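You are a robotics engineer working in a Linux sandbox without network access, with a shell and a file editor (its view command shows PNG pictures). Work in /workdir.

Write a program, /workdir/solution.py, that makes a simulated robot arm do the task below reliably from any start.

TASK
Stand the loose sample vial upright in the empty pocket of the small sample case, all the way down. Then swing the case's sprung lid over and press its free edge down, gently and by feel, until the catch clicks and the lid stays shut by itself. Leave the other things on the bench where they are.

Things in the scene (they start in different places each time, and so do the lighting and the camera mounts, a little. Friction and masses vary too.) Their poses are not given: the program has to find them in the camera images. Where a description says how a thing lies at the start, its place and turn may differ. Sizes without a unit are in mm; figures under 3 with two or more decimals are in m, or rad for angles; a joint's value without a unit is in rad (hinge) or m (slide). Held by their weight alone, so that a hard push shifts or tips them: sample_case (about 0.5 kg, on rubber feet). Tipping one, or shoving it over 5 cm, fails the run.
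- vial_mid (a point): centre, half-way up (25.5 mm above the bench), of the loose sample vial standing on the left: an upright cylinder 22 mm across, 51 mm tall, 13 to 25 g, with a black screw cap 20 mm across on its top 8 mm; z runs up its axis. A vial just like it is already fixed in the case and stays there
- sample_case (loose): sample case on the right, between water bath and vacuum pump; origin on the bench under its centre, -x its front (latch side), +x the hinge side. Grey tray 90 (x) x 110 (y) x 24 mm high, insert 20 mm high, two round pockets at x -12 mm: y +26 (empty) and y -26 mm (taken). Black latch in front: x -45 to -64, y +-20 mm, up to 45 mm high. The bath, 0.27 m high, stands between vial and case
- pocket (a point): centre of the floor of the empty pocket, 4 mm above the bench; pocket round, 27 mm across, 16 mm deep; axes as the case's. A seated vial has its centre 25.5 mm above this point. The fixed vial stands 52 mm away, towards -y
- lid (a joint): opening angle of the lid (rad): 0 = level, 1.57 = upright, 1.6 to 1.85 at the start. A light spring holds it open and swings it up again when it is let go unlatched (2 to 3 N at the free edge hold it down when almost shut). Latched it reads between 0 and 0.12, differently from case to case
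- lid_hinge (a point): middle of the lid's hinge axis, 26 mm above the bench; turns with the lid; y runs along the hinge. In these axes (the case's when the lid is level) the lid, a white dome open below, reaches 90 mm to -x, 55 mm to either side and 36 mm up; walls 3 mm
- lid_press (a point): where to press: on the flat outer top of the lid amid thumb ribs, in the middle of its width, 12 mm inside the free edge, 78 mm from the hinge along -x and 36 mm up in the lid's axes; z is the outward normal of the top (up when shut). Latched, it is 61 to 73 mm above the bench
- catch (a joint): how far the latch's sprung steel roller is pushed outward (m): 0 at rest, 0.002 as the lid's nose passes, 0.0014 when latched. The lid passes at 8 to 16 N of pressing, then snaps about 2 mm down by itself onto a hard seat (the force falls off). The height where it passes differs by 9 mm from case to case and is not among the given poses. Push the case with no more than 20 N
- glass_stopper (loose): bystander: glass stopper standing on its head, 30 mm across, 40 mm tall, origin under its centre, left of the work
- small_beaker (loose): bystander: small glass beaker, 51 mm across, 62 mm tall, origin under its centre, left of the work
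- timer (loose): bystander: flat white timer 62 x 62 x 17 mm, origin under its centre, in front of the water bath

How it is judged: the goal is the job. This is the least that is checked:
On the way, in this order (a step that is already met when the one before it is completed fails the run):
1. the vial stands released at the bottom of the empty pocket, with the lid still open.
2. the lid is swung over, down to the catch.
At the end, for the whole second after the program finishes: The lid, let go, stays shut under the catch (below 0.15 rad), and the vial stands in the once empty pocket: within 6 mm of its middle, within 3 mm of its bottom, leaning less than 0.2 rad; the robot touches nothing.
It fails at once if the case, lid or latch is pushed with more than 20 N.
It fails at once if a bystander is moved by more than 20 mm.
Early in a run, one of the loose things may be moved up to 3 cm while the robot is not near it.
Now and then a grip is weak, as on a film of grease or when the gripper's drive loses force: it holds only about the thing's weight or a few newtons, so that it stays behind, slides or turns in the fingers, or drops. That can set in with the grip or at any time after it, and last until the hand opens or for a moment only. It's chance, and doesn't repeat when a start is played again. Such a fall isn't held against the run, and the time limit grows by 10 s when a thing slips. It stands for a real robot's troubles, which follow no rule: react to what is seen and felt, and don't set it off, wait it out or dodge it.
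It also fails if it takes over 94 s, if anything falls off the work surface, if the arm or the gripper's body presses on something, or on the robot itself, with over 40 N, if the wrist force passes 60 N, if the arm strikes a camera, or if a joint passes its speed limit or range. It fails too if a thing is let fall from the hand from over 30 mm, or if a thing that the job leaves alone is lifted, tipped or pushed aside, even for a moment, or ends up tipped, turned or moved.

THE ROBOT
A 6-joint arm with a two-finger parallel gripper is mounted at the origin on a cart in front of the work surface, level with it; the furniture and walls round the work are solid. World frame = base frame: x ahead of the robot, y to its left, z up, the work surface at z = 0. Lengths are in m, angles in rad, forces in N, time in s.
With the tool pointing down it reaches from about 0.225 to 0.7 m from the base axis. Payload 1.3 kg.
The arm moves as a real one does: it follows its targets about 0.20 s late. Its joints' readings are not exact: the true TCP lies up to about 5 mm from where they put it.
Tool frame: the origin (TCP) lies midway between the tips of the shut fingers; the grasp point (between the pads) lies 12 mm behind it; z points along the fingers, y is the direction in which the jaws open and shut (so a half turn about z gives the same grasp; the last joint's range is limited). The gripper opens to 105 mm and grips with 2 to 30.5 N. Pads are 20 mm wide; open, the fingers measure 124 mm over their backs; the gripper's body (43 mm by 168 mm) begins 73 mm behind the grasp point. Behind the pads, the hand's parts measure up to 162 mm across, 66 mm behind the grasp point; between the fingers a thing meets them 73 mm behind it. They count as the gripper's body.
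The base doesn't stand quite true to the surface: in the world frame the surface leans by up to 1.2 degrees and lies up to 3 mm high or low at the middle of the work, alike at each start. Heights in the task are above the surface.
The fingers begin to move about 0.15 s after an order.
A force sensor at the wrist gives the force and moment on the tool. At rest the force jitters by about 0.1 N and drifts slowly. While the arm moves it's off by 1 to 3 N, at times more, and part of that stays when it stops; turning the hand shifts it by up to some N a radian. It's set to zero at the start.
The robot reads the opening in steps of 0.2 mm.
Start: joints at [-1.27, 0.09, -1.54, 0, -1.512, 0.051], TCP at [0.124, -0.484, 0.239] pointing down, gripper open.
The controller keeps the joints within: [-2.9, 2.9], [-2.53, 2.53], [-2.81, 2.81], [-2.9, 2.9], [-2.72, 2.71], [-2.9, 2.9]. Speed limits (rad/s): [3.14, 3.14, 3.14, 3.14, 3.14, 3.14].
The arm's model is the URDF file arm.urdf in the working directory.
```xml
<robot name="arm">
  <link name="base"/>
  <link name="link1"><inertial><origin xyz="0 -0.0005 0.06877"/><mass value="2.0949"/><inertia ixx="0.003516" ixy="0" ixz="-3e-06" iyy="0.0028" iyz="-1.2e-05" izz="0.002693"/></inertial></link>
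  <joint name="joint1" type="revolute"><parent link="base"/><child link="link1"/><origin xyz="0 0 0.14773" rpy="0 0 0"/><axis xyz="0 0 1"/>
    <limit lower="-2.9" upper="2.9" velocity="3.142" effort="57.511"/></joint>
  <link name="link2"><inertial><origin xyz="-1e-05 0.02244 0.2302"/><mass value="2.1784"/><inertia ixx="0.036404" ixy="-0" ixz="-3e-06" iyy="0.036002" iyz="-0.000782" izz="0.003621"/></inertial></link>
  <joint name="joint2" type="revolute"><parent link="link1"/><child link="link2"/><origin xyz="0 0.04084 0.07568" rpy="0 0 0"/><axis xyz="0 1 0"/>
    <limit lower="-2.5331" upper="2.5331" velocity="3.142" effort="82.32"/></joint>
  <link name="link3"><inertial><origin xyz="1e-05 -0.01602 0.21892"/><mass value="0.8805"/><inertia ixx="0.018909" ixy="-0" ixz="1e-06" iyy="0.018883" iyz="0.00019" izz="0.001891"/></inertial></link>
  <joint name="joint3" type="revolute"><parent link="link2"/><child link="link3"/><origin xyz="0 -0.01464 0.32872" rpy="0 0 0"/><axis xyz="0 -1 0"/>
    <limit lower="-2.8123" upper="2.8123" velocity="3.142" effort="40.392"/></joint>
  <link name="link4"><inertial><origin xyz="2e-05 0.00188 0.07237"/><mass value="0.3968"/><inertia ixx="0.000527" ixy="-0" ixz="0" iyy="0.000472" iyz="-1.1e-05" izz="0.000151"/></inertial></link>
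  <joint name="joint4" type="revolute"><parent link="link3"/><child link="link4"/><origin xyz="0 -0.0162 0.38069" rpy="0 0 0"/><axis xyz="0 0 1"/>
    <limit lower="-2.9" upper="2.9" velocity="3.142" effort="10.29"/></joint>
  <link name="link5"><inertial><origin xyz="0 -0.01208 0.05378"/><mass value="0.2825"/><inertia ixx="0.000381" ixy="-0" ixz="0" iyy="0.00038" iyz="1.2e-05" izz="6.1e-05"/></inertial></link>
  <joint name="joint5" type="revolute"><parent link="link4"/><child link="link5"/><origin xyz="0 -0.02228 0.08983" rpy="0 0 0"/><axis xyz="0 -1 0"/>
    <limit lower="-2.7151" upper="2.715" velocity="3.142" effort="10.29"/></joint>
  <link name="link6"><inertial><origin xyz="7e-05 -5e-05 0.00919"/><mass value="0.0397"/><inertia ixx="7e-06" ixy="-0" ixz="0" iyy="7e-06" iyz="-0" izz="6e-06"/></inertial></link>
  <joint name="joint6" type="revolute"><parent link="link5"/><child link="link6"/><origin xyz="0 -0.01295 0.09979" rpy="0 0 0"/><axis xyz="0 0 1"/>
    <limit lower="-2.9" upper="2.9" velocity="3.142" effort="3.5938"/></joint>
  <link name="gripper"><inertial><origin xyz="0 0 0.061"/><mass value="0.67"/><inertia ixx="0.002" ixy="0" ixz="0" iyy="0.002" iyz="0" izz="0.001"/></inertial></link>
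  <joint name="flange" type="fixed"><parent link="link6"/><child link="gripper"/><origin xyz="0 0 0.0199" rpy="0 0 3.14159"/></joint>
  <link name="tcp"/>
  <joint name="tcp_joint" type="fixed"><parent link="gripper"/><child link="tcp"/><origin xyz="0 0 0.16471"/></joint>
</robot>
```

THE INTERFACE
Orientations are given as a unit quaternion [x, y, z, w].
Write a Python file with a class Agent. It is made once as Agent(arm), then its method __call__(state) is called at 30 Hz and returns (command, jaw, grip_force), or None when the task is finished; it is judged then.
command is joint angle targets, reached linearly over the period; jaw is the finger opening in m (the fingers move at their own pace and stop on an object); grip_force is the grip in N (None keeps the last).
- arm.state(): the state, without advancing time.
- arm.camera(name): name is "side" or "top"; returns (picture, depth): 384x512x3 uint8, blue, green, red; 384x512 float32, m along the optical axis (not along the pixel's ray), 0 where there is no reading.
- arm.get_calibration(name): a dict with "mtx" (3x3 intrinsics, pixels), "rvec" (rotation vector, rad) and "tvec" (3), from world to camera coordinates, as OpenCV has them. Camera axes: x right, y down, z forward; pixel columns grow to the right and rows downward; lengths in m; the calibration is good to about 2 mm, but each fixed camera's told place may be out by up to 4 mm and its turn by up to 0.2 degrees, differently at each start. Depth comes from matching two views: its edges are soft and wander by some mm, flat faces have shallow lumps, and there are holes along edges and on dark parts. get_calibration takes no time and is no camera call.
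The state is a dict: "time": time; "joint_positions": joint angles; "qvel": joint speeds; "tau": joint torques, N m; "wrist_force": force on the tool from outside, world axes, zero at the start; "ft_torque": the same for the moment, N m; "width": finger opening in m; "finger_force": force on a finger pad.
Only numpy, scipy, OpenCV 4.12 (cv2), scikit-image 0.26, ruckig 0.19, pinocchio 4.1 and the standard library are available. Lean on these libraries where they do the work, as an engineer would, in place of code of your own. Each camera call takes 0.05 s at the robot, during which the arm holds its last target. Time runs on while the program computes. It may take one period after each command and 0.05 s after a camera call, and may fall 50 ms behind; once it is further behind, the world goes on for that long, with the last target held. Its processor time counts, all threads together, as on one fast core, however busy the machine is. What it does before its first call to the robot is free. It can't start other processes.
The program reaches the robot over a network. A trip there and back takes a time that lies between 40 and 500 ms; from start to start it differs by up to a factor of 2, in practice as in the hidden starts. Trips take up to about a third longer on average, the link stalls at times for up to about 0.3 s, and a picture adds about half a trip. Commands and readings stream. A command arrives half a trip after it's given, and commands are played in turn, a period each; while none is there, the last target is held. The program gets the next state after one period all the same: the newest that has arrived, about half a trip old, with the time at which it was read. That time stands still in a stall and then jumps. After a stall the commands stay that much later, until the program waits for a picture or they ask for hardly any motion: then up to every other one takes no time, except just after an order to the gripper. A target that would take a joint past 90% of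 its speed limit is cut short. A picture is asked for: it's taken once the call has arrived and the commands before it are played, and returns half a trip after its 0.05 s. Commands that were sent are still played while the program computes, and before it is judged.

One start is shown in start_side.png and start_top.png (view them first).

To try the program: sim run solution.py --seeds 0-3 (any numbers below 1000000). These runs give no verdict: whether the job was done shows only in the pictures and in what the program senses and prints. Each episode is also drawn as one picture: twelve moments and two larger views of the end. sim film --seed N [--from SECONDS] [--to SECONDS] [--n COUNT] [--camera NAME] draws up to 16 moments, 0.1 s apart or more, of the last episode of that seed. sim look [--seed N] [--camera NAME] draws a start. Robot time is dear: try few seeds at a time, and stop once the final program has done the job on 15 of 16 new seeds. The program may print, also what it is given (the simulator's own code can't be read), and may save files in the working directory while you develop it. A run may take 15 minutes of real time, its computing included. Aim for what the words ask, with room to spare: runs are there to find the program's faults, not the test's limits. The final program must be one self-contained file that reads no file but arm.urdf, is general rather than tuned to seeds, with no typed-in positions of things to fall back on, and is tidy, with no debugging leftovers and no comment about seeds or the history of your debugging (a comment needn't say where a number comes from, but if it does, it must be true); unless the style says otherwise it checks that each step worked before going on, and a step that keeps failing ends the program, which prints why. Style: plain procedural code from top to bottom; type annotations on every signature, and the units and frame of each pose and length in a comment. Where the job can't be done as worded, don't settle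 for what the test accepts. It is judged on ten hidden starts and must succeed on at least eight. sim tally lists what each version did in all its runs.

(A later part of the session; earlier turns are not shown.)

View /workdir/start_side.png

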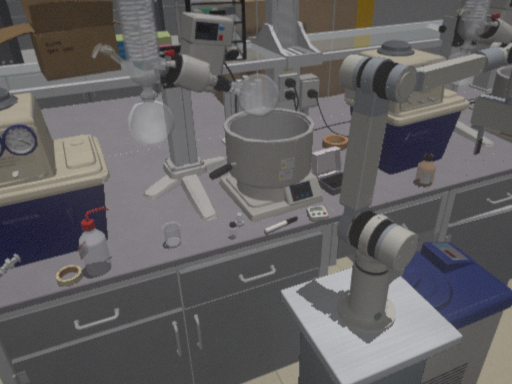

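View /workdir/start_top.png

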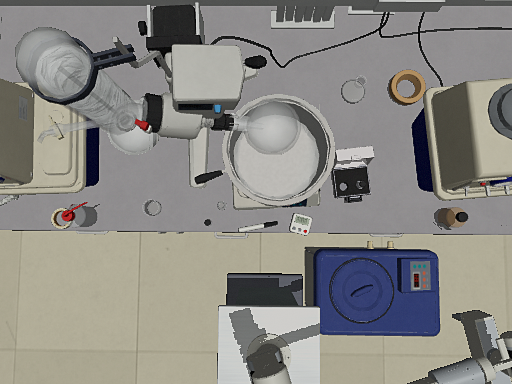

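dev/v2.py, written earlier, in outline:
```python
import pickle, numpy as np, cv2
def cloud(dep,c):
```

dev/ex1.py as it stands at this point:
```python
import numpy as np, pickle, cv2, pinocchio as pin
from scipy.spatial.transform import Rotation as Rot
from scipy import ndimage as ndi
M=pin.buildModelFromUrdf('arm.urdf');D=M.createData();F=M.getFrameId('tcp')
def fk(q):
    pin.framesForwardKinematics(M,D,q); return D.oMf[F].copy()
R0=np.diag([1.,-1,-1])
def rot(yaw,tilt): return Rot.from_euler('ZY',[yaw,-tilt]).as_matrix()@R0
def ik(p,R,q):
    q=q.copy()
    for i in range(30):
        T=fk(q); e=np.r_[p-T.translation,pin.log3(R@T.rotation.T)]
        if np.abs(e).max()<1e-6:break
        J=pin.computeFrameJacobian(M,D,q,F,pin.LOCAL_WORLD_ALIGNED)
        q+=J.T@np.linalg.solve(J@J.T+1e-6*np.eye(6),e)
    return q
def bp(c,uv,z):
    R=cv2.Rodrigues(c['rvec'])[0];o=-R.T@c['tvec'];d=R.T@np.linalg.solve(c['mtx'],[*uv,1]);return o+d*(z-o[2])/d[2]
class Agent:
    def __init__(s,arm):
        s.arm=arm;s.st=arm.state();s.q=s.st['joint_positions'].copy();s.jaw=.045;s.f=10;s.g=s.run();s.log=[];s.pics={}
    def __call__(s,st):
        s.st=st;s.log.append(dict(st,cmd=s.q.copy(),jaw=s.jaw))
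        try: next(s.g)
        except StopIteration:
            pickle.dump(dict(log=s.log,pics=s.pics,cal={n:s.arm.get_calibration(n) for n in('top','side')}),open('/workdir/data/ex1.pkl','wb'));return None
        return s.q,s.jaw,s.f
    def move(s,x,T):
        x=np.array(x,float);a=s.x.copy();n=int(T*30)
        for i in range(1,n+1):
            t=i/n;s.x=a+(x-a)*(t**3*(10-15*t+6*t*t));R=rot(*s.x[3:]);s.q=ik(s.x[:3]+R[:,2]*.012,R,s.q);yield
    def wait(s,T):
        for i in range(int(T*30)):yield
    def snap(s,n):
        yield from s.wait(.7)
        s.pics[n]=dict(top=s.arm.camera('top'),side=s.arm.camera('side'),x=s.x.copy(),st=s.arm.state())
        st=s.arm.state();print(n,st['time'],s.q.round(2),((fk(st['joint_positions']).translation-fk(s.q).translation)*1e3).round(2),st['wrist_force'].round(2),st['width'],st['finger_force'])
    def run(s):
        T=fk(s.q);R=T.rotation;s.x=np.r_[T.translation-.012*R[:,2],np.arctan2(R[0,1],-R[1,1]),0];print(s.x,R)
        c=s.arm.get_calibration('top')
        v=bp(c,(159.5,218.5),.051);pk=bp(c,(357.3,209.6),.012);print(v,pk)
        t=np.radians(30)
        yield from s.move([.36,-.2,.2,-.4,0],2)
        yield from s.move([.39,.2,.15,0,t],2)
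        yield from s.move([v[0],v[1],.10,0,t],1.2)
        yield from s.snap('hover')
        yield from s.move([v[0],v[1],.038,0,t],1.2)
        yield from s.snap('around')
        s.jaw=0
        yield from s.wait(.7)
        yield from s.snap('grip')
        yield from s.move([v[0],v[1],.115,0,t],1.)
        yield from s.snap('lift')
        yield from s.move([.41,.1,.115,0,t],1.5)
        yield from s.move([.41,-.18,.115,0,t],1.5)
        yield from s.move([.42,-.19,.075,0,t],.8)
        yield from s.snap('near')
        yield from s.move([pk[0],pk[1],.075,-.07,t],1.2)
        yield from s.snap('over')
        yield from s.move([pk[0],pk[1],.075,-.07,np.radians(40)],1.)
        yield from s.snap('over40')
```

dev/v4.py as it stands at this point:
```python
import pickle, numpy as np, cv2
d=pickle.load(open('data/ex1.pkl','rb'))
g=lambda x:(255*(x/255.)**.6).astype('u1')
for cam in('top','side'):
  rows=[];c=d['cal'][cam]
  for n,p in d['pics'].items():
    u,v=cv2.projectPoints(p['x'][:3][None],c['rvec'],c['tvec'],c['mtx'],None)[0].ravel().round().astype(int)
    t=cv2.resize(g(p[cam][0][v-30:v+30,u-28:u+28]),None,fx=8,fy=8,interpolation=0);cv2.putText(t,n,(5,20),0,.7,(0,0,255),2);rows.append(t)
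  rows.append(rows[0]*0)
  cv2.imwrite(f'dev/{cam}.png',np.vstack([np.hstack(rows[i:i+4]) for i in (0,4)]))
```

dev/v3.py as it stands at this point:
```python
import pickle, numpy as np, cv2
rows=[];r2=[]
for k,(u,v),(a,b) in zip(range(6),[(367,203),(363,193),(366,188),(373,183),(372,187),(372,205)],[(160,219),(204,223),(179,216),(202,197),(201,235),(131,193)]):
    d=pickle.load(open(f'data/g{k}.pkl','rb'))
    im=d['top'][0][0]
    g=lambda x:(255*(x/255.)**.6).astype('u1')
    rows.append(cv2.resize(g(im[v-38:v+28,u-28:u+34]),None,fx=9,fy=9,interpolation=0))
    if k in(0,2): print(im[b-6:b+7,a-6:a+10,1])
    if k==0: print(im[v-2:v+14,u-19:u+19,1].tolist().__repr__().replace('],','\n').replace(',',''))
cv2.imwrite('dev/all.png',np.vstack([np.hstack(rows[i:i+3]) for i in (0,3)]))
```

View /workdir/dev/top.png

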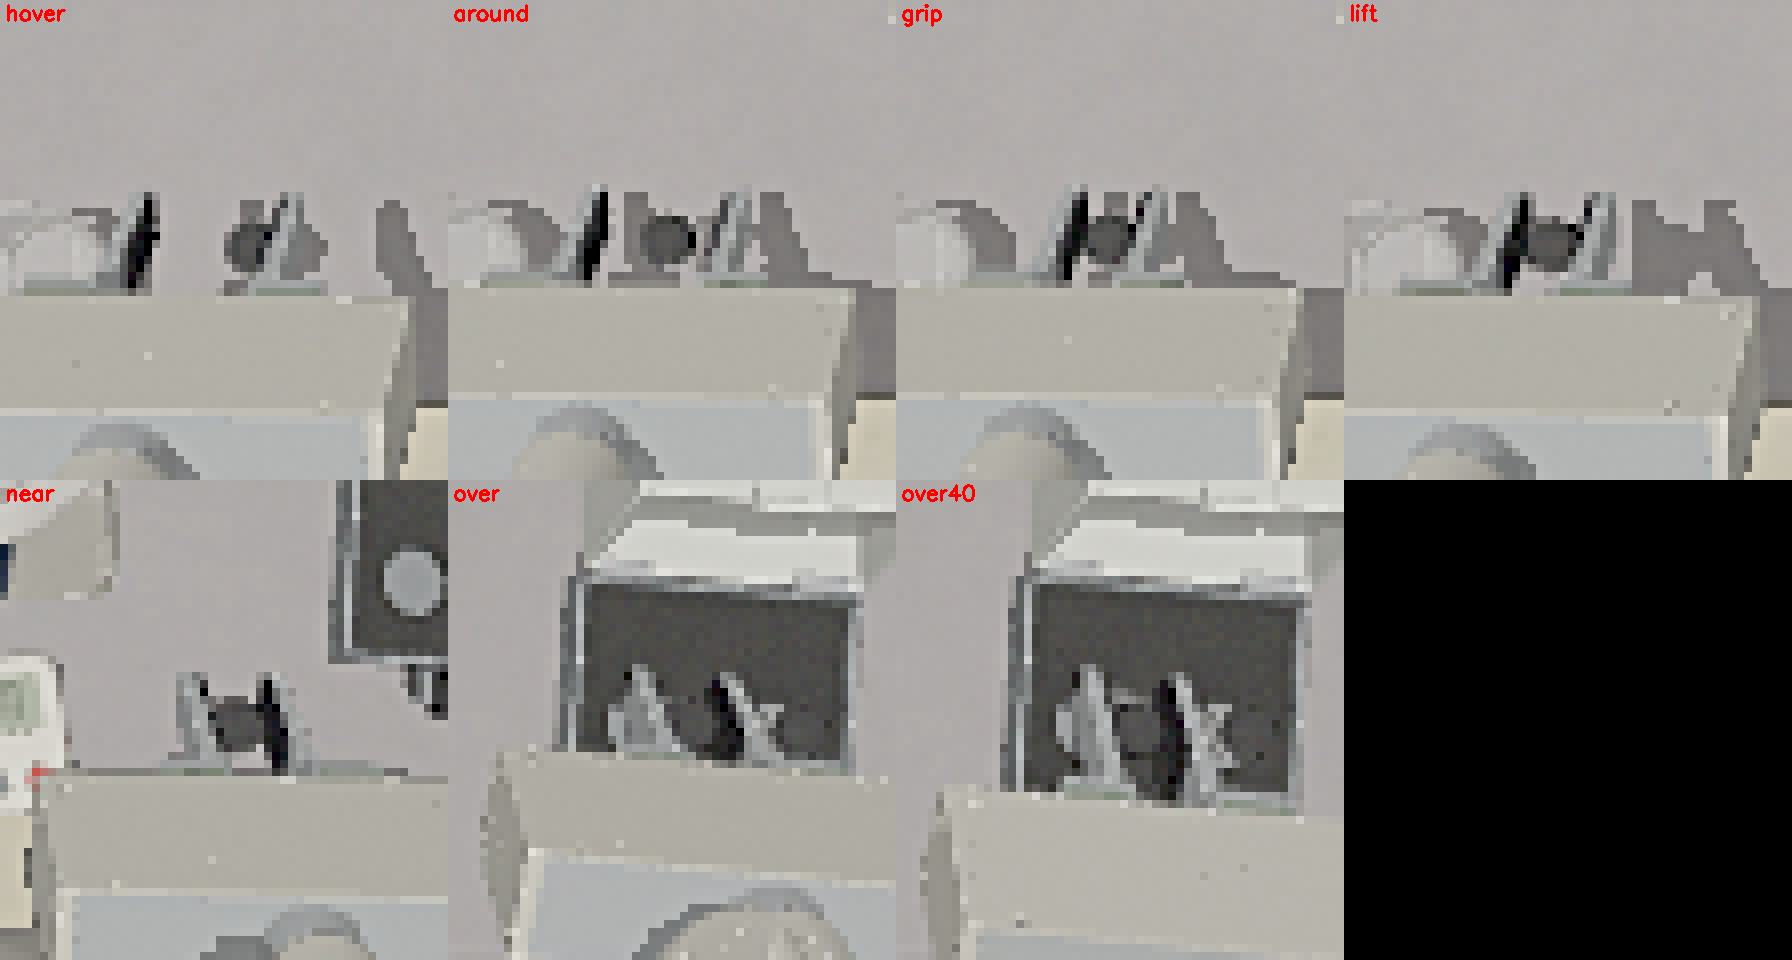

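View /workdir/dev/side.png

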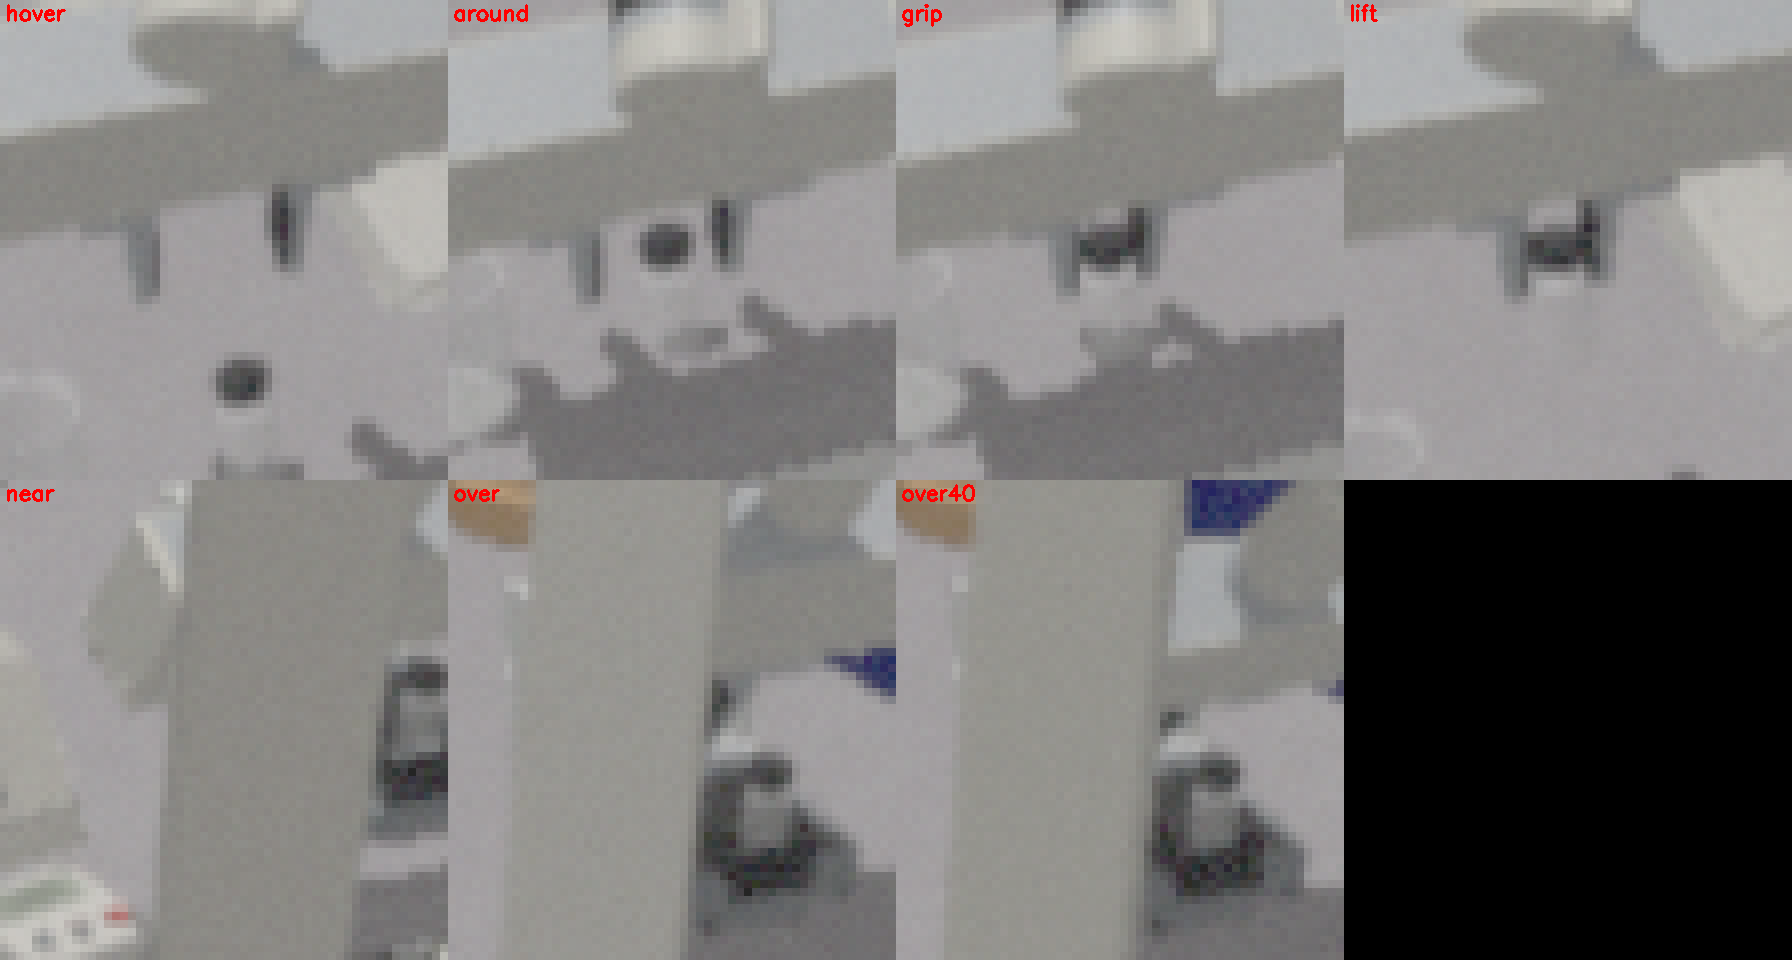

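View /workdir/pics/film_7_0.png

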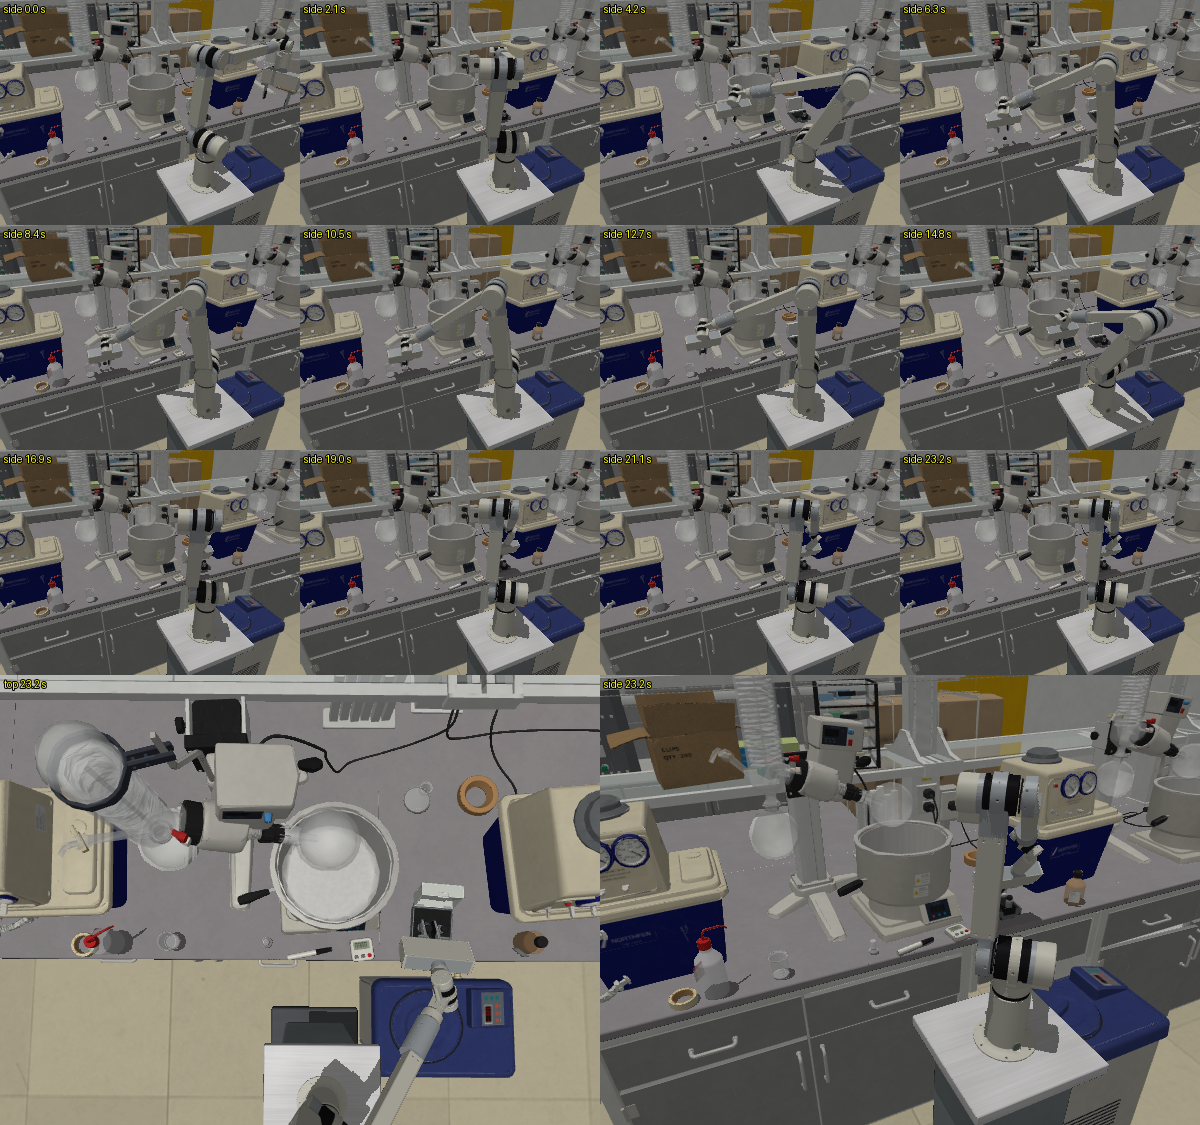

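```bash
cd /workdir; python3 - <<'E'
s=open('dev/ex1.py').read()
s=s[:s.index("        c=s.arm.get_calibration('top')")].replace('ex1.pkl','ex2.pkl')
s=s.replace("def rot(yaw,tilt): return Rot.from_euler('ZY',[yaw,-tilt]).as_matrix()@R0","def rot(yaw,tilt,roll): return Rot.from_euler('ZY',[yaw,-tilt]).as_matrix()@R0@Rot.from_euler('z',roll).as_matrix()").replace("-R[1,1]),0]","-R[1,1]),0,0]")
s+='''        s.jaw=.022
        yield from s.move([.3,-.3,.5,-.7,.3,0],1.8)
        yield from s.move([.42,0.0,1.0,0,1.57,0],2.5)
        yield from s.snap('flat')
        s.jaw=0
        yield from s.snap('shut')
        s.jaw=.05
        yield from s.move([.42,0.0,1.0,0,1.57,1.57],1.4)
        yield from s.snap('edge')
        yield from s.move([.42,0.0,1.0,0,1.57,.8],1.)
        yield from s.snap('half')
'''
open('dev/ex2.py','w').write(s)
import sys;sys.path.insert(0,'dev')
from ex2 import *
class A:
    def state(s): return dict(joint_positions=np.array([-1.27, 0.09, -1.54, 0, -1.512, 0.051]))
a=Agent(A());a.snap=lambda n:iter(())
Q=np.array([a.q.copy() for _ in a.g]);print(Q[::20].round(2),np.abs(np.diff(Q,axis=0)).max(0)*30)
E
```

```text
[ 0.12378534 -0.48419423  0.25055936 -1.32099734  0.          0.        ] [[ 2.47209159e-01 -9.68962134e-01 -1.20688947e-04]
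 [-9.68962056e-01 -2.47209188e-01  3.89056894e-04]
 [-4.06816815e-04  2.07645822e-05 -9.99999917e-01]]
[[-1.27  0.09 -1.54 -0.   -1.51  0.05]
 [-1.13 -0.09 -1.56 -0.   -1.58  0.01]
 [-0.79 -0.23 -1.37  0.01 -1.73 -0.03]
 [-0.73 -0.23 -1.32  0.01 -1.75 -0.03]
 [-0.54 -0.34 -1.18  0.01 -1.68 -0.01]
 [-0.06 -0.26 -0.76 -0.12 -1.42  0.06]
 [ 0.16 -0.01 -0.35 -0.18 -1.26  0.06]
 [ 0.17  0.01 -0.32 -0.18 -1.25  0.28]
 [ 0.17  0.01 -0.32 -0.18 -1.25  1.48]
 [ 0.17  0.01 -0.32 -0.18 -1.25  1.46]
 [ 0.17  0.01 -0.32 -0.18 -1.25  0.86]] [0.80280604 0.46480947 0.72696999 0.29252609 0.47516782 2.09950208]
```

```bash
cd /workdir; sim run dev/ex2.py --seeds 0 | tail -7; cat > dev/v5.py <<'E'
import pickle, numpy as np, cv2,sys
sys.path.insert(0,'dev')
from ex2 import *
d=pickle.load(open('data/ex2.pkl','rb'));c=d['cal']['top']
g=lambda x:(255*(x/255.)**.7).astype('u1')
rows=[]
for n,p in d['pics'].items():
    a,b=np.meshgrid(np.arange(-.06,.06,.00025),np.arange(.02,-.11,-.00025))
    P=np.stack([p['x'][0]+.012+b,p['x'][1]-a,a*0+p['x'][2]+(.01 if n!='edge' else .025)],-1)
    uv=cv2.projectPoints(P.reshape(-1,3),c['rvec'],c['tvec'],c['mtx'],None)[0].reshape(*a.shape,2).astype('f4')
    t=g(cv2.remap(p['top'][0],uv[...,0],uv[...,1],cv2.INTER_CUBIC));t=cv2.resize(t,None,fx=1.5,fy=1.5)
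    t[::60,::4]=(0,0,255);t[::4,::60]=(0,0,255);rows.append(t)
cv2.imwrite('dev/top.png',np.vstack([np.hstack(rows[:2]),np.hstack(rows[2:])]))
E
python3 dev/v5.py
```

View /workdir/dev/top.png

```text
     [-2.71102371e-03  1.64578097e-05 -9.99996325e-01]]
    flat 5.3667 [ 0.17  0.01 -0.32 -0.18 -1.25  0.06] [ 0.01  0.02 -0.  ] [-0.33 -1.03 -1.55] 0.022043999999999998 0.0
    shut 6.4833 [ 0.17  0.01 -0.32 -0.18 -1.25  0.06] [-0.   -0.   -0.01] [-0.48 -1.   -1.59] 0.0005009999999999999 0.0
    edge 8.9917 [ 0.17  0.01 -0.32 -0.18 -1.25  1.63] [-0.03 -0.01  0.03] [-0.43 -0.12  1.09] 0.049933 0.0
    half 11.1 [ 0.17  0.01 -0.32 -0.18 -1.25  0.86] [-0.03 -0.04  0.02] [-0.29 -0.08 -0.4 ] 0.049933 0.0
seed 0 drawn, picture: /workdir/pics/film_8_0.png
1 run
```

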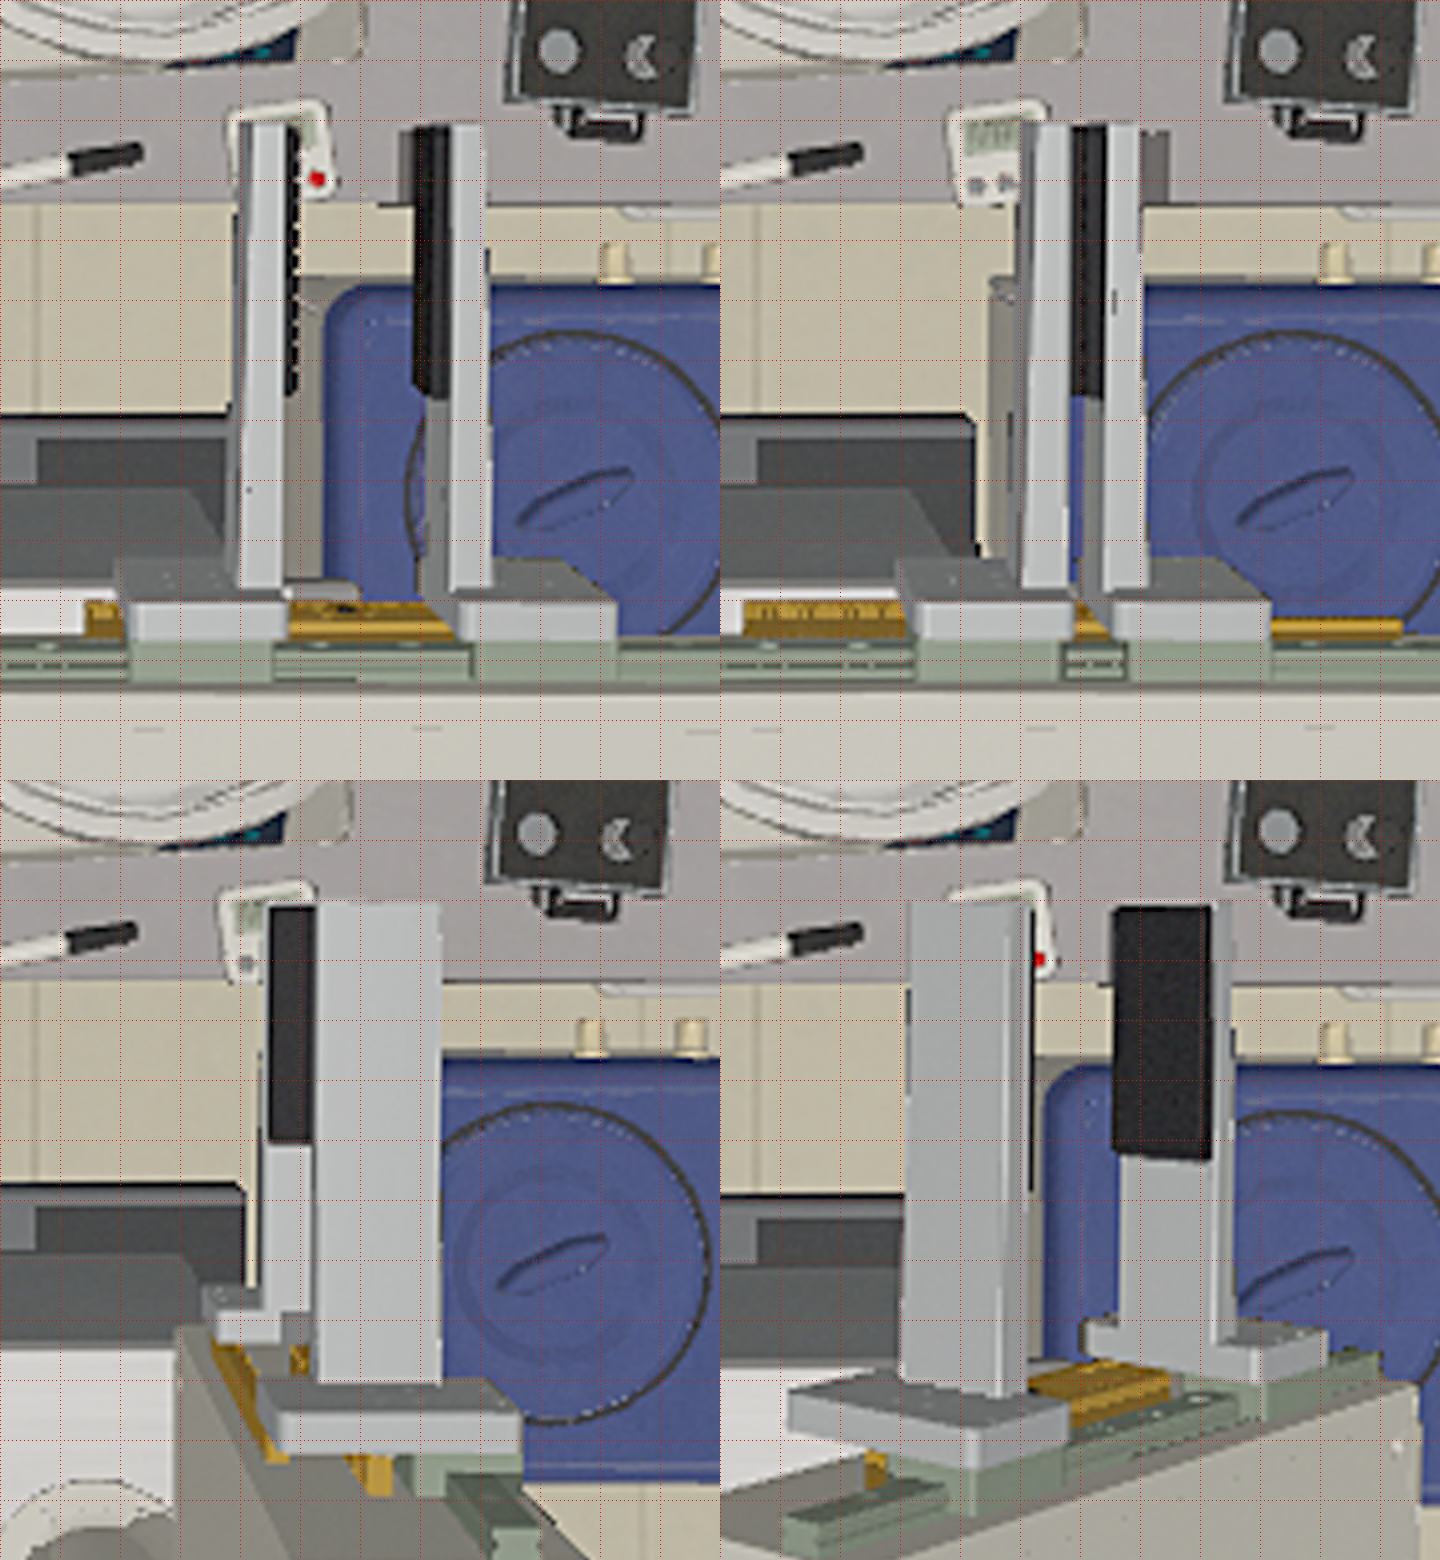

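```bash
cd /workdir; cat > dev/plot.py <<'E'
import numpy as np, cv2
def plot(t,series,fn,W=1600,h=220):
    out=[]
    for name,ys in series:
        im=np.full((h,W,3),255,'u1');ys=np.array(ys,float).reshape(len(t),-1);lo,hi=ys.min(),ys.max()+1e-9
        X=lambda v:(60+(v-t[0])/(t[-1]-t[0])*(W-70));Y=lambda v:(h-15-(v-lo)/(hi-lo)*(h-30))
        for v in np.linspace(lo,hi,5): cv2.line(im,(60,int(Y(v))),(W,int(Y(v))),(220,)*3);cv2.putText(im,f'{v:.2f}',(0,int(Y(v))+4),0,.4,(0,0,0))
        for v in np.arange(np.ceil(t[0]),t[-1],1 if t[-1]-t[0]<35 else 2): cv2.line(im,(int(X(v)),0),(int(X(v)),h),(220,)*3);cv2.putText(im,f'{v:.0f}',(int(X(v)),h-2),0,.4,(0,0,0))
        for y,c in zip(ys.T,[(0,0,255),(0,160,0),(255,0,0),(0,0,0),(200,0,200),(0,160,200)]): cv2.polylines(im,[np.c_[X(t),Y(y)].astype('i4')],False,c,1)
        cv2.putText(im,name,(70,14),0,.5,(0,0,0));out.append(im)
    cv2.imwrite(fn,np.vstack(out))
E
python3 - <<'E'
import sys,pickle;sys.path.insert(0,'dev')
from ex1 import *; from plot import plot
L=pickle.load(open('data/ex1.pkl','rb'))['log'];g=lambda k:np.array([l[k] for l in L])
p=np.array([fk(q).translation for q in g('joint_positions')]);c=np.array([fk(q).translation for q in g('cmd')])
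plot(g('time'),[('z',np.c_[p[:,2],c[:,2]]),('err',(p-c)*1e3),('F',g('wrist_force')),('M',g('ft_torque')),('w',np.c_[g('width'),g('jaw'),g('finger_force')/1e3]*1e3)],'dev/p.png')
from v2 import cloud
for k in range(6):
    d=pickle.load(open(f'data/g{k}.pkl','rb'));dep=d['top'][0][1];P=cloud(dep,d['top_cal'])[dep>0]
    b=P[(P[:,2]>.2)&(P[:,2]<.3)&(abs(P[:,1])<.25)&(P[:,0]>.35)&(P[:,0]<.75)]
    u=P[(P[:,2]>.1)&(P[:,1]<-.38)&(P[:,0]>.47)&(P[:,0]<.75)&(P[:,2]>.15)]
    print(np.sort(b[:,0])[5],np.sort(b[:,1])[5],np.sort(u[:,1])[-8],np.sort(u[u[:,2]>.3,1])[-8],np.sort(u[:,2])[-30])
E
```

View /workdir/dev/p.png

```text
0.4645628651160896 -0.16651043917474534 -0.4118449893166874 -0.42830788095931926 0.4513880266066054
0.4627212912592706 -0.16720139078146803 -0.4145161391691146 -0.4280742838381984 0.463432274721473
0.46237737062995643 -0.1644867950632823 -0.4116307294175586 -0.4154758063132753 0.46322126567906013
0.4611181008133177 -0.16485998437088337 -0.40747597874255104 -0.4203726850910578 0.4550359722187129
0.45632206279766524 -0.16150540718331585 -0.40833881492644714 -0.420614029156776 0.4573694096925472
0.4644902441799729 -0.16710978423067427 -0.41836028692329463 -0.42866528786722424 0.45051874638130585
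```

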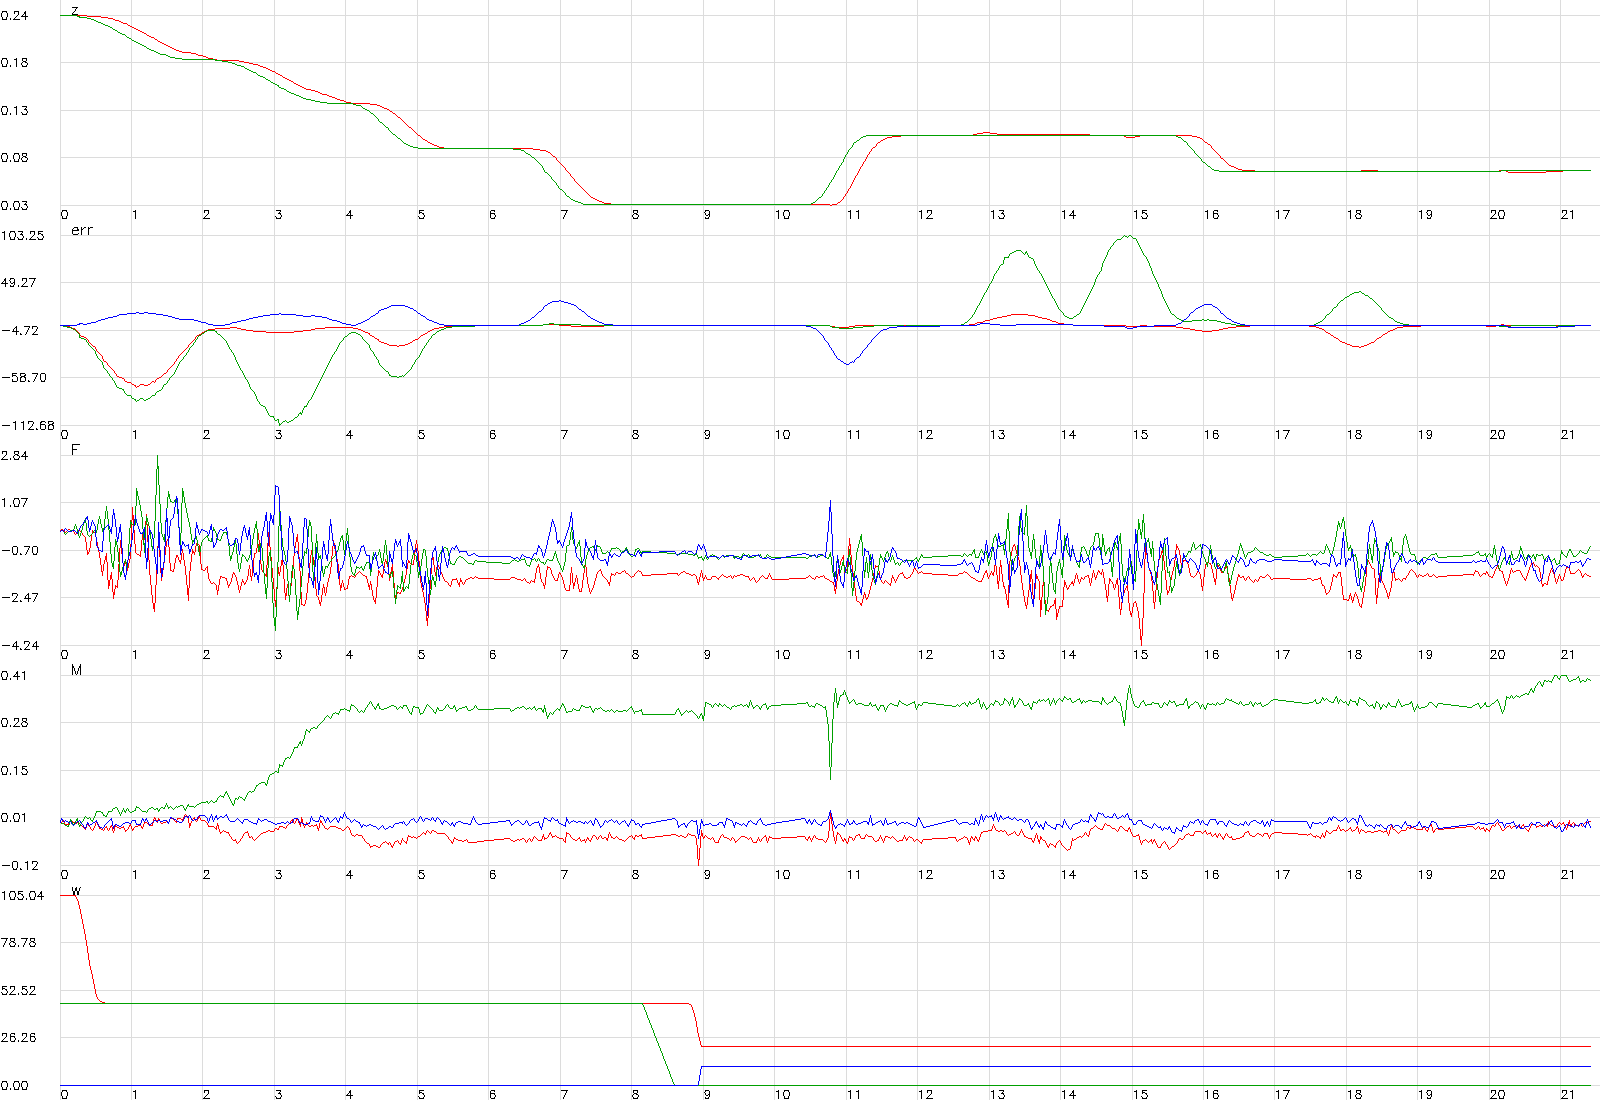

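```bash
cd /workdir; cat > dev/v6.py <<'E'
import pickle, numpy as np, cv2,sys
sys.path.insert(0,'dev')
from v2 import cloud
from scipy import ndimage as ndi
for k in range(6):
  d=pickle.load(open(f'data/g{k}.pkl','rb'))
  for cam in('top',):
    dep=d[cam][0][1];P=cloud(dep,d[cam+'_cal'])
    m=(dep>0)&(abs(P[...,2])<.025)&(P[...,0]>.3)&(P[...,0]<.8)&(abs(P[...,1])<.5);Q=P[m];w=np.ones(len(Q),bool)
    for i in range(8):
        A=np.c_[Q[:,:2],np.ones(len(Q))];co=np.linalg.lstsq(A[w],Q[w,2],rcond=None)[0];w=abs(Q[:,2]-A@co)<max(.004,.01-.002*i)
    h=np.where(dep>0,P[...,2]-P[...,:2]@co[:2]-co[2],0);h=ndi.median_filter(h,3)
    lab,n=ndi.label((h>.008)&(P[...,0]>.35)&(P[...,0]<.5)&(abs(P[...,1])<.5))
    print(k,[(P[lab==i].mean(0)[:2].round(3).tolist(),int((lab==i).sum()),int(h[lab==i].max()*1e3)) for i in range(1,n+1) if (lab==i).sum()>2])
E
python3 dev/v6.py
```

```text
0 [([0.432, 0.06], 3, 400), ([0.432, 0.06], 3, 385), ([0.432, 0.06], 3, 41), ([0.432, 0.06], 3, 469), ([0.432, 0.06], 6, 474), ([0.432, 0.06], 3, 472), ([0.432, 0.06], 4, 477), ([0.432, 0.06], 3, 15), ([0.432, 0.06], 3, 411), ([0.432, 0.06], 5, 539), ([0.432, 0.06], 4, 538), ([0.432, 0.06], 4, 480), ([0.432, 0.06], 3, 365), ([0.432, 0.06], 3, 568), ([0.432, 0.06], 3, 475), ([0.432, 0.06], 3, 451), ([0.432, 0.06], 3, 40), ([0.432, 0.06], 3, 467), ([0.432, 0.06], 5, 312), ([0.432, 0.06], 4, 305), ([0.432, 0.06], 3, 509), ([0.432, 0.06], 4, 42), ([0.432, 0.06], 4, 396), ([0.432, 0.06], 4, 295), ([0.432, 0.06], 3, 394), ([0.432, 0.06], 3, 14), ([0.432, 0.06], 4, 186), ([0.432, 0.06], 11, 194), ([0.432, 0.06], 7, 182), ([0.432, 0.06], 4, 35), ([0.432, 0.06], 5, 40), ([0.432, 0.06], 3, 189), ([0.432, 0.06], 4, 61), ([0.432, 0.06], 7, 68), ([0.432, 0.06], 6, 202), ([0.432, 0.06], 5, 54), ([0.432, 0.06], 3, 188), ([0.432, 0.06], 4, 30), ([0.432, 0.06], 3, 17), ([0.432, 0.06], 3, 184), ([0.478, -0.002], 1013, 263), ([0.492, -0.459], 155, 285), ([0.46, -0.285], 823, 45), ([0.432, 0.06], 3, 17), ([0.465,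 -0.077], 47, 52), ([0.437, 0.412], 297, 43), ([0.432, 0.06], 5, 17), ([0.432, 0.06], 4, 144), ([0.455, -0.036], 8, 12), ([0.441, 0.335], 72, 37), ([0.434, 0.148], 65, 28), ([0.419, -0.107], 305, 17), ([0.432, 0.06], 3, 41), ([0.407, 0.042], 73, 13), ([0.432, 0.06], 7, 31), ([0.432, 0.06], 3, 81), ([0.432, 0.06], 3, 530), ([0.432, 0.06], 4, 389)]
1 [([0.434, 0.042], 3, 197), ([0.434, 0.042], 3, 460), ([0.434, 0.042], 4, 382), ([0.434, 0.042], 3, 15), ([0.434, 0.042], 7, 75), ([0.434, 0.042], 3, 26), ([0.434, 0.042], 6, 57), ([0.434, 0.042], 4, 473), ([0.434, 0.042], 3, 495), ([0.434, 0.042], 3, 514), ([0.434, 0.042], 3, 471), ([0.434, 0.042], 3, 729), ([0.434, 0.042], 3, 33), ([0.434, 0.042], 3, 284), ([0.434, 0.042], 5, 447), ([0.434, 0.042], 5, 505), ([0.434, 0.042], 7, 534), ([0.434, 0.042], 8, 291), ([0.434, 0.042], 7, 270), ([0.434, 0.042], 3, 168), ([0.434, 0.042], 3, 509), ([0.434, 0.042], 8, 571), ([0.434, 0.042], 4, 517), ([0.434, 0.042], 3, 172), ([0.434, 0.042], 3, 460), ([0.434, 0.042], 4, 25), ([0.434, 0.042], 6, 392), ([0.434, 0.042], 4, 454), ([0.434, 0.042], 3, 494), ([0.434, 0.042], 3, 35), ([0.434, 0.042], 3, 181), ([0.434, 0.042], 3, 197), ([0.434, 0.042], 3, 117), ([0.434, 0.042], 10, 173), ([0.434, 0.042], 6, 189), ([0.434, 0.042], 4, 36), ([0.434, 0.042], 4, 20), ([0.434, 0.042], 3, 177), ([0.434, 0.042], 3, 78), ([0.434, 0.042], 5, 16), ([0.434, 0.042], 15, 219), ([0.434, 0.042], 3, 359), ([0.434, 0.042], 7, 28), ([0.434, 0.042], 5, 64), ([0.434, 0.042], 4, 39), ([0.434, 0.042], 3, 349), ([0.434, 0.042], 4, 324), ([0.434, 0.042], 3, 30), ([0.434, 0.042], 3, 23), ([0.434, 0.042], 3, 299), ([0.434, 0.042], 5, 53), ([0.434, 0.042], 3, 194), ([0.434, 0.042], 8, 22), ([0.491, -0.469], 189, 277), ([0.476, 0.016], 879, 260), ([0.434, 0.042], 3, 23), ([0.434, 0.042], 3, 17), ([0.44, -0.112], 540, 76), ([0.467, -0.28], 690, 48), ([0.463, 0.255], 295, 34), ([0.434, 0.042], 4, 32), ([0.453, 0.35], 127, 36), ([0.434, 0.042], 3, 25), ([0.434, 0.042], 3, 29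), ([0.453, -0.072], 6, 10), ([0.434, 0.042], 3, 23), ([0.434, 0.042], 3, 36), ([0.41, 0.19], 78, 43), ([0.409, 0.411], 43, 11), ([0.407, -0.012], 6, 8), ([0.4, 0.037], 43, 12), ([0.434, 0.042], 3, 12), ([0.434, 0.042], 3, 280), ([0.434, 0.042], 3, 45), ([0.434, 0.042], 3, 537), ([0.434, 0.042], 4, 478), ([0.434, 0.042], 4, 543), ([0.434, 0.042], 3, 448)]
2 [([0.419, 0.042], 3, 381), ([0.419, 0.042], 3, 398), ([0.419, 0.042], 4, 391), ([0.419, 0.042], 4, 97), ([0.419, 0.042], 4, 435), ([0.419, 0.042], 5, 18), ([0.419, 0.042], 3, 77), ([0.419, 0.042], 4, 66), ([0.419, 0.042], 3, 51), ([0.419, 0.042], 4, 32), ([0.419, 0.042], 3, 474), ([0.419, 0.042], 9, 473), ([0.419, 0.042], 3, 59), ([0.419, 0.042], 3, 474), ([0.419, 0.042], 3, 471), ([0.419, 0.042], 3, 12), ([0.419, 0.042], 3, 18), ([0.419, 0.042], 4, 480), ([0.419, 0.042], 9, 524), ([0.419, 0.042], 4, 534), ([0.419, 0.042], 3, 518), ([0.419, 0.042], 3, 748), ([0.419, 0.042], 3, 30), ([0.419, 0.042], 3, 471), ([0.419, 0.042], 5, 62), ([0.419, 0.042], 3, 279), ([0.419, 0.042], 3, 65), ([0.419, 0.042], 3, 289), ([0.419, 0.042], 4, 283), ([0.419, 0.042], 3, 296), ([0.419, 0.042], 3, 540), ([0.419, 0.042], 3, 22), ([0.419, 0.042], 6, 201), ([0.419, 0.042], 3, 392), ([0.419, 0.042], 3, 452), ([0.419, 0.042], 3, 420), ([0.419, 0.042], 8, 401), ([0.419, 0.042], 3, 403), ([0.419, 0.042], 3, 362), ([0.419, 0.042], 3, 394), ([0.419, 0.042], 3, 188), ([0.419, 0.042], 7, 204), ([0.419, 0.042], 3, 145), ([0.419, 0.042], 5, 207), ([0.419, 0.042], 5, 216), ([0.419, 0.042], 4, 31), ([0.419, 0.042], 11, 30), ([0.419, 0.042], 4, 33), ([0.419, 0.042], 5, 184), ([0.419, 0.042], 3, 28), ([0.419, 0.042], 4, 174), ([0.419, 0.042], 3, 47), ([0.419, 0.042], 4, 36), ([0.419, 0.042], 3, 360), ([0.419, 0.042], 3, 358), ([0.419, 0.042], 3, 358), ([0.419, 0.042], 4, 317), ([0.419, 0.042], 5, 265), ([0.419, 0.042], 3, 283), ([0.488, -0.436], 169, 284), ([0.419, 0.042], 3, 12), ([0.476, -0.3], 498, 43), ([0.474, -0.014], 1058, 259), ([0.419, 0.042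], 6, 25), ([0.419, 0.042], 4, 86), ([0.419, 0.042], 4, 37), ([0.427, 0.2], 216, 26), ([0.415, -0.087], 259, 18), ([0.442, 0.346], 30, 24), ([0.419, 0.042], 3, 67), ([0.435, 0.254], 64, 40), ([0.419, 0.042], 6, 24), ([0.405, 0.034], 39, 15), ([0.419, 0.042], 3, 468), ([0.419, 0.042], 5, 434), ([0.419, 0.042], 3, 472), ([0.419, 0.042], 4, 26), ([0.419, 0.042], 7, 441), ([0.419, 0.042], 4, 448), ([0.419, 0.042], 4, 417)]
3 [([0.434, 0.049], 5, 77), ([0.434, 0.049], 8, 80), ([0.434, 0.049], 4, 473), ([0.434, 0.049], 3, 474), ([0.434, 0.049], 3, 58), ([0.434, 0.049], 3, 474), ([0.434, 0.049], 4, 473), ([0.434, 0.049], 4, 473), ([0.434, 0.049], 3, 495), ([0.434, 0.049], 3, 494), ([0.434, 0.049], 3, 511), ([0.434, 0.049], 5, 539), ([0.434, 0.049], 3, 517), ([0.434, 0.049], 3, 489), ([0.434, 0.049], 7, 514), ([0.434, 0.049], 4, 744), ([0.434, 0.049], 3, 558), ([0.434, 0.049], 5, 32), ([0.434, 0.049], 3, 528), ([0.434, 0.049], 5, 46), ([0.434, 0.049], 3, 524), ([0.434, 0.049], 6, 272), ([0.434, 0.049], 4, 301), ([0.434, 0.049], 3, 207), ([0.434, 0.049], 4, 169), ([0.434, 0.049], 3, 156), ([0.434, 0.049], 6, 187), ([0.434, 0.049], 5, 17), ([0.434, 0.049], 4, 181), ([0.434, 0.049], 3, 37), ([0.434, 0.049], 10, 183), ([0.434, 0.049], 3, 34), ([0.434, 0.049], 4, 41), ([0.434, 0.049], 12, 191), ([0.434, 0.049], 3, 203), ([0.434, 0.049], 6, 184), ([0.434, 0.049], 5, 192), ([0.434, 0.049], 3, 193), ([0.434, 0.049], 4, 43), ([0.434, 0.049], 5, 179), ([0.434, 0.049], 5, 20), ([0.434, 0.049], 6, 189), ([0.434, 0.049], 4, 142), ([0.434, 0.049], 4, 360), ([0.434, 0.049], 3, 352), ([0.434, 0.049], 3, 56), ([0.434, 0.049], 3, 294), ([0.434, 0.049], 5, 280), ([0.434, 0.049], 4, 147), ([0.49, -0.451], 245, 280), ([0.434, 0.049], 3, 262), ([0.475, 0.027], 1031, 263), ([0.482, -0.338], 342, 31), ([0.434, 0.049], 3, 114), ([0.47, -0.115], 176, 88), ([0.497, 0.234], 3, 9), ([0.485, 0.183], 95, 43), ([0.434, 0.049], 4, 25), ([0.434, 0.049], 5, 41), ([0.434, 0.255], 306, 37), ([0.457, -0.051], 7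, 20), ([0.414, -0.073], 247, 18), ([0.434, 0.049], 3, 85), ([0.417, 0.383], 63, 29), ([0.412, 0.009], 37, 17), ([0.4, 0.052], 55, 15), ([0.434, 0.049], 4, 436), ([0.434, 0.049], 5, 462), ([0.434, 0.049], 3, 468), ([0.434, 0.049], 4, 130), ([0.434, 0.049], 4, 16), ([0.434, 0.049], 3, 405), ([0.434, 0.049], 3, 438), ([0.434, 0.049], 3, 443)]
4 [([0.435, 0.047], 5, 397), ([0.435, 0.047], 7, 388), ([0.435, 0.047], 3, 396), ([0.435, 0.047], 5, 76), ([0.435, 0.047], 4, 16), ([0.435, 0.047], 3, 59), ([0.435, 0.047], 5, 485), ([0.435, 0.047], 5, 527), ([0.435, 0.047], 4, 518), ([0.435, 0.047], 3, 524), ([0.435, 0.047], 3, 745), ([0.435, 0.047], 4, 30), ([0.435, 0.047], 3, 29), ([0.435, 0.047], 3, 311), ([0.435, 0.047], 5, 534), ([0.435, 0.047], 3, 491), ([0.435, 0.047], 4, 423), ([0.435, 0.047], 9, 525), ([0.435, 0.047], 3, 731), ([0.435, 0.047], 4, 300), ([0.435, 0.047], 7, 510), ([0.435, 0.047], 4, 292), ([0.435, 0.047], 7, 551), ([0.435, 0.047], 4, 513), ([0.435, 0.047], 3, 292), ([0.435, 0.047], 3, 485), ([0.435, 0.047], 8, 302), ([0.435, 0.047], 5, 185), ([0.435, 0.047], 4, 37), ([0.435, 0.047], 3, 393), ([0.435, 0.047], 3, 234), ([0.435, 0.047], 4, 24), ([0.435, 0.047], 4, 105), ([0.435, 0.047], 4, 27), ([0.435, 0.047], 3, 34), ([0.435, 0.047], 4, 190), ([0.435, 0.047], 4, 70), ([0.435, 0.047], 3, 151), ([0.435, 0.047], 5, 195), ([0.435, 0.047], 4, 183), ([0.435, 0.047], 7, 197), ([0.435, 0.047], 4, 169), ([0.435, 0.047], 4, 355), ([0.435, 0.047], 3, 16), ([0.435, 0.047], 3, 59), ([0.435, 0.047], 5, 305), ([0.489, -0.453], 284, 324), ([0.435, 0.047], 3, 258), ([0.435, 0.047], 3, 246), ([0.435, 0.047], 11, 55), ([0.435, 0.047], 5, 177), ([0.474, 0.017], 1099, 259), ([0.435, 0.047], 4, 14), ([0.481, -0.334], 224, 26), ([0.473, -0.131], 149, 76), ([0.495, -0.287], 16, 14), ([0.473, 0.186], 66, 32), ([0.435, 0.047], 3, 35), ([0.45, -0.036], 17, 20), ([0.428, 0.332], 261, 36), ([0.412, -0.082], 374, 19), ([0.435, 0.047], 4, 55), ([0.409, 0.185], 62, 41), ([0.435, 0.047], 3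, 41), ([0.396, 0.019], 91, 15), ([0.435, 0.047], 3, 19), ([0.435, 0.047], 7, 35), ([0.435, 0.047], 3, 52), ([0.435, 0.047], 3, 463), ([0.435, 0.047], 4, 265)]
5 [([0.41, 0.048], 3, 392), ([0.41, 0.048], 4, 124), ([0.41, 0.048], 4, 78), ([0.41, 0.048], 4, 87), ([0.41, 0.048], 4, 472), ([0.41, 0.048], 4, 478), ([0.41, 0.048], 8, 42), ([0.41, 0.048], 12, 529), ([0.41, 0.048], 3, 550), ([0.41, 0.048], 6, 518), ([0.41, 0.048], 4, 310), ([0.41, 0.048], 3, 521), ([0.41, 0.048], 3, 505), ([0.41, 0.048], 3, 732), ([0.41, 0.048], 6, 430), ([0.41, 0.048], 3, 308), ([0.41, 0.048], 3, 194), ([0.41, 0.048], 4, 529), ([0.41, 0.048], 5, 425), ([0.41, 0.048], 4, 382), ([0.41, 0.048], 4, 157), ([0.41, 0.048], 5, 204), ([0.41, 0.048], 4, 38), ([0.41, 0.048], 5, 195), ([0.41, 0.048], 3, 105), ([0.41, 0.048], 4, 40), ([0.41, 0.048], 3, 52), ([0.41, 0.048], 5, 364), ([0.41, 0.048], 3, 373), ([0.41, 0.048], 3, 324), ([0.41, 0.048], 3, 341), ([0.41, 0.048], 3, 217), ([0.41, 0.048], 5, 320), ([0.41, 0.048], 4, 308), ([0.41, 0.048], 3, 65), ([0.491, -0.46], 166, 297), ([0.41, 0.048], 6, 74), ([0.41, 0.048], 3, 25), ([0.471, 0.027], 908, 263), ([0.41, 0.048], 5, 36), ([0.41, 0.048], 4, 20), ([0.47, -0.108], 220, 100), ([0.499, 0.015], 3, 124), ([0.449, -0.333], 782, 49), ([0.41, 0.048], 3, 151), ([0.466, 0.24], 82, 32), ([0.446, 0.16], 230, 24), ([0.41, 0.048], 4, 39), ([0.41, 0.048], 5, 72), ([0.41, 0.048], 4, 39), ([0.41, 0.048], 3, 30), ([0.406, -0.082], 243, 18), ([0.406, -0.466], 3, 8), ([0.402, 0.06], 85, 15), ([0.403, -0.005], 11, 9), ([0.398, -0.448], 6, 9), ([0.395, -0.46], 8, 8), ([0.41, 0.048], 3, 92), ([0.41, 0.048], 4, 399), ([0.41, 0.048], 4, 443)]
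```

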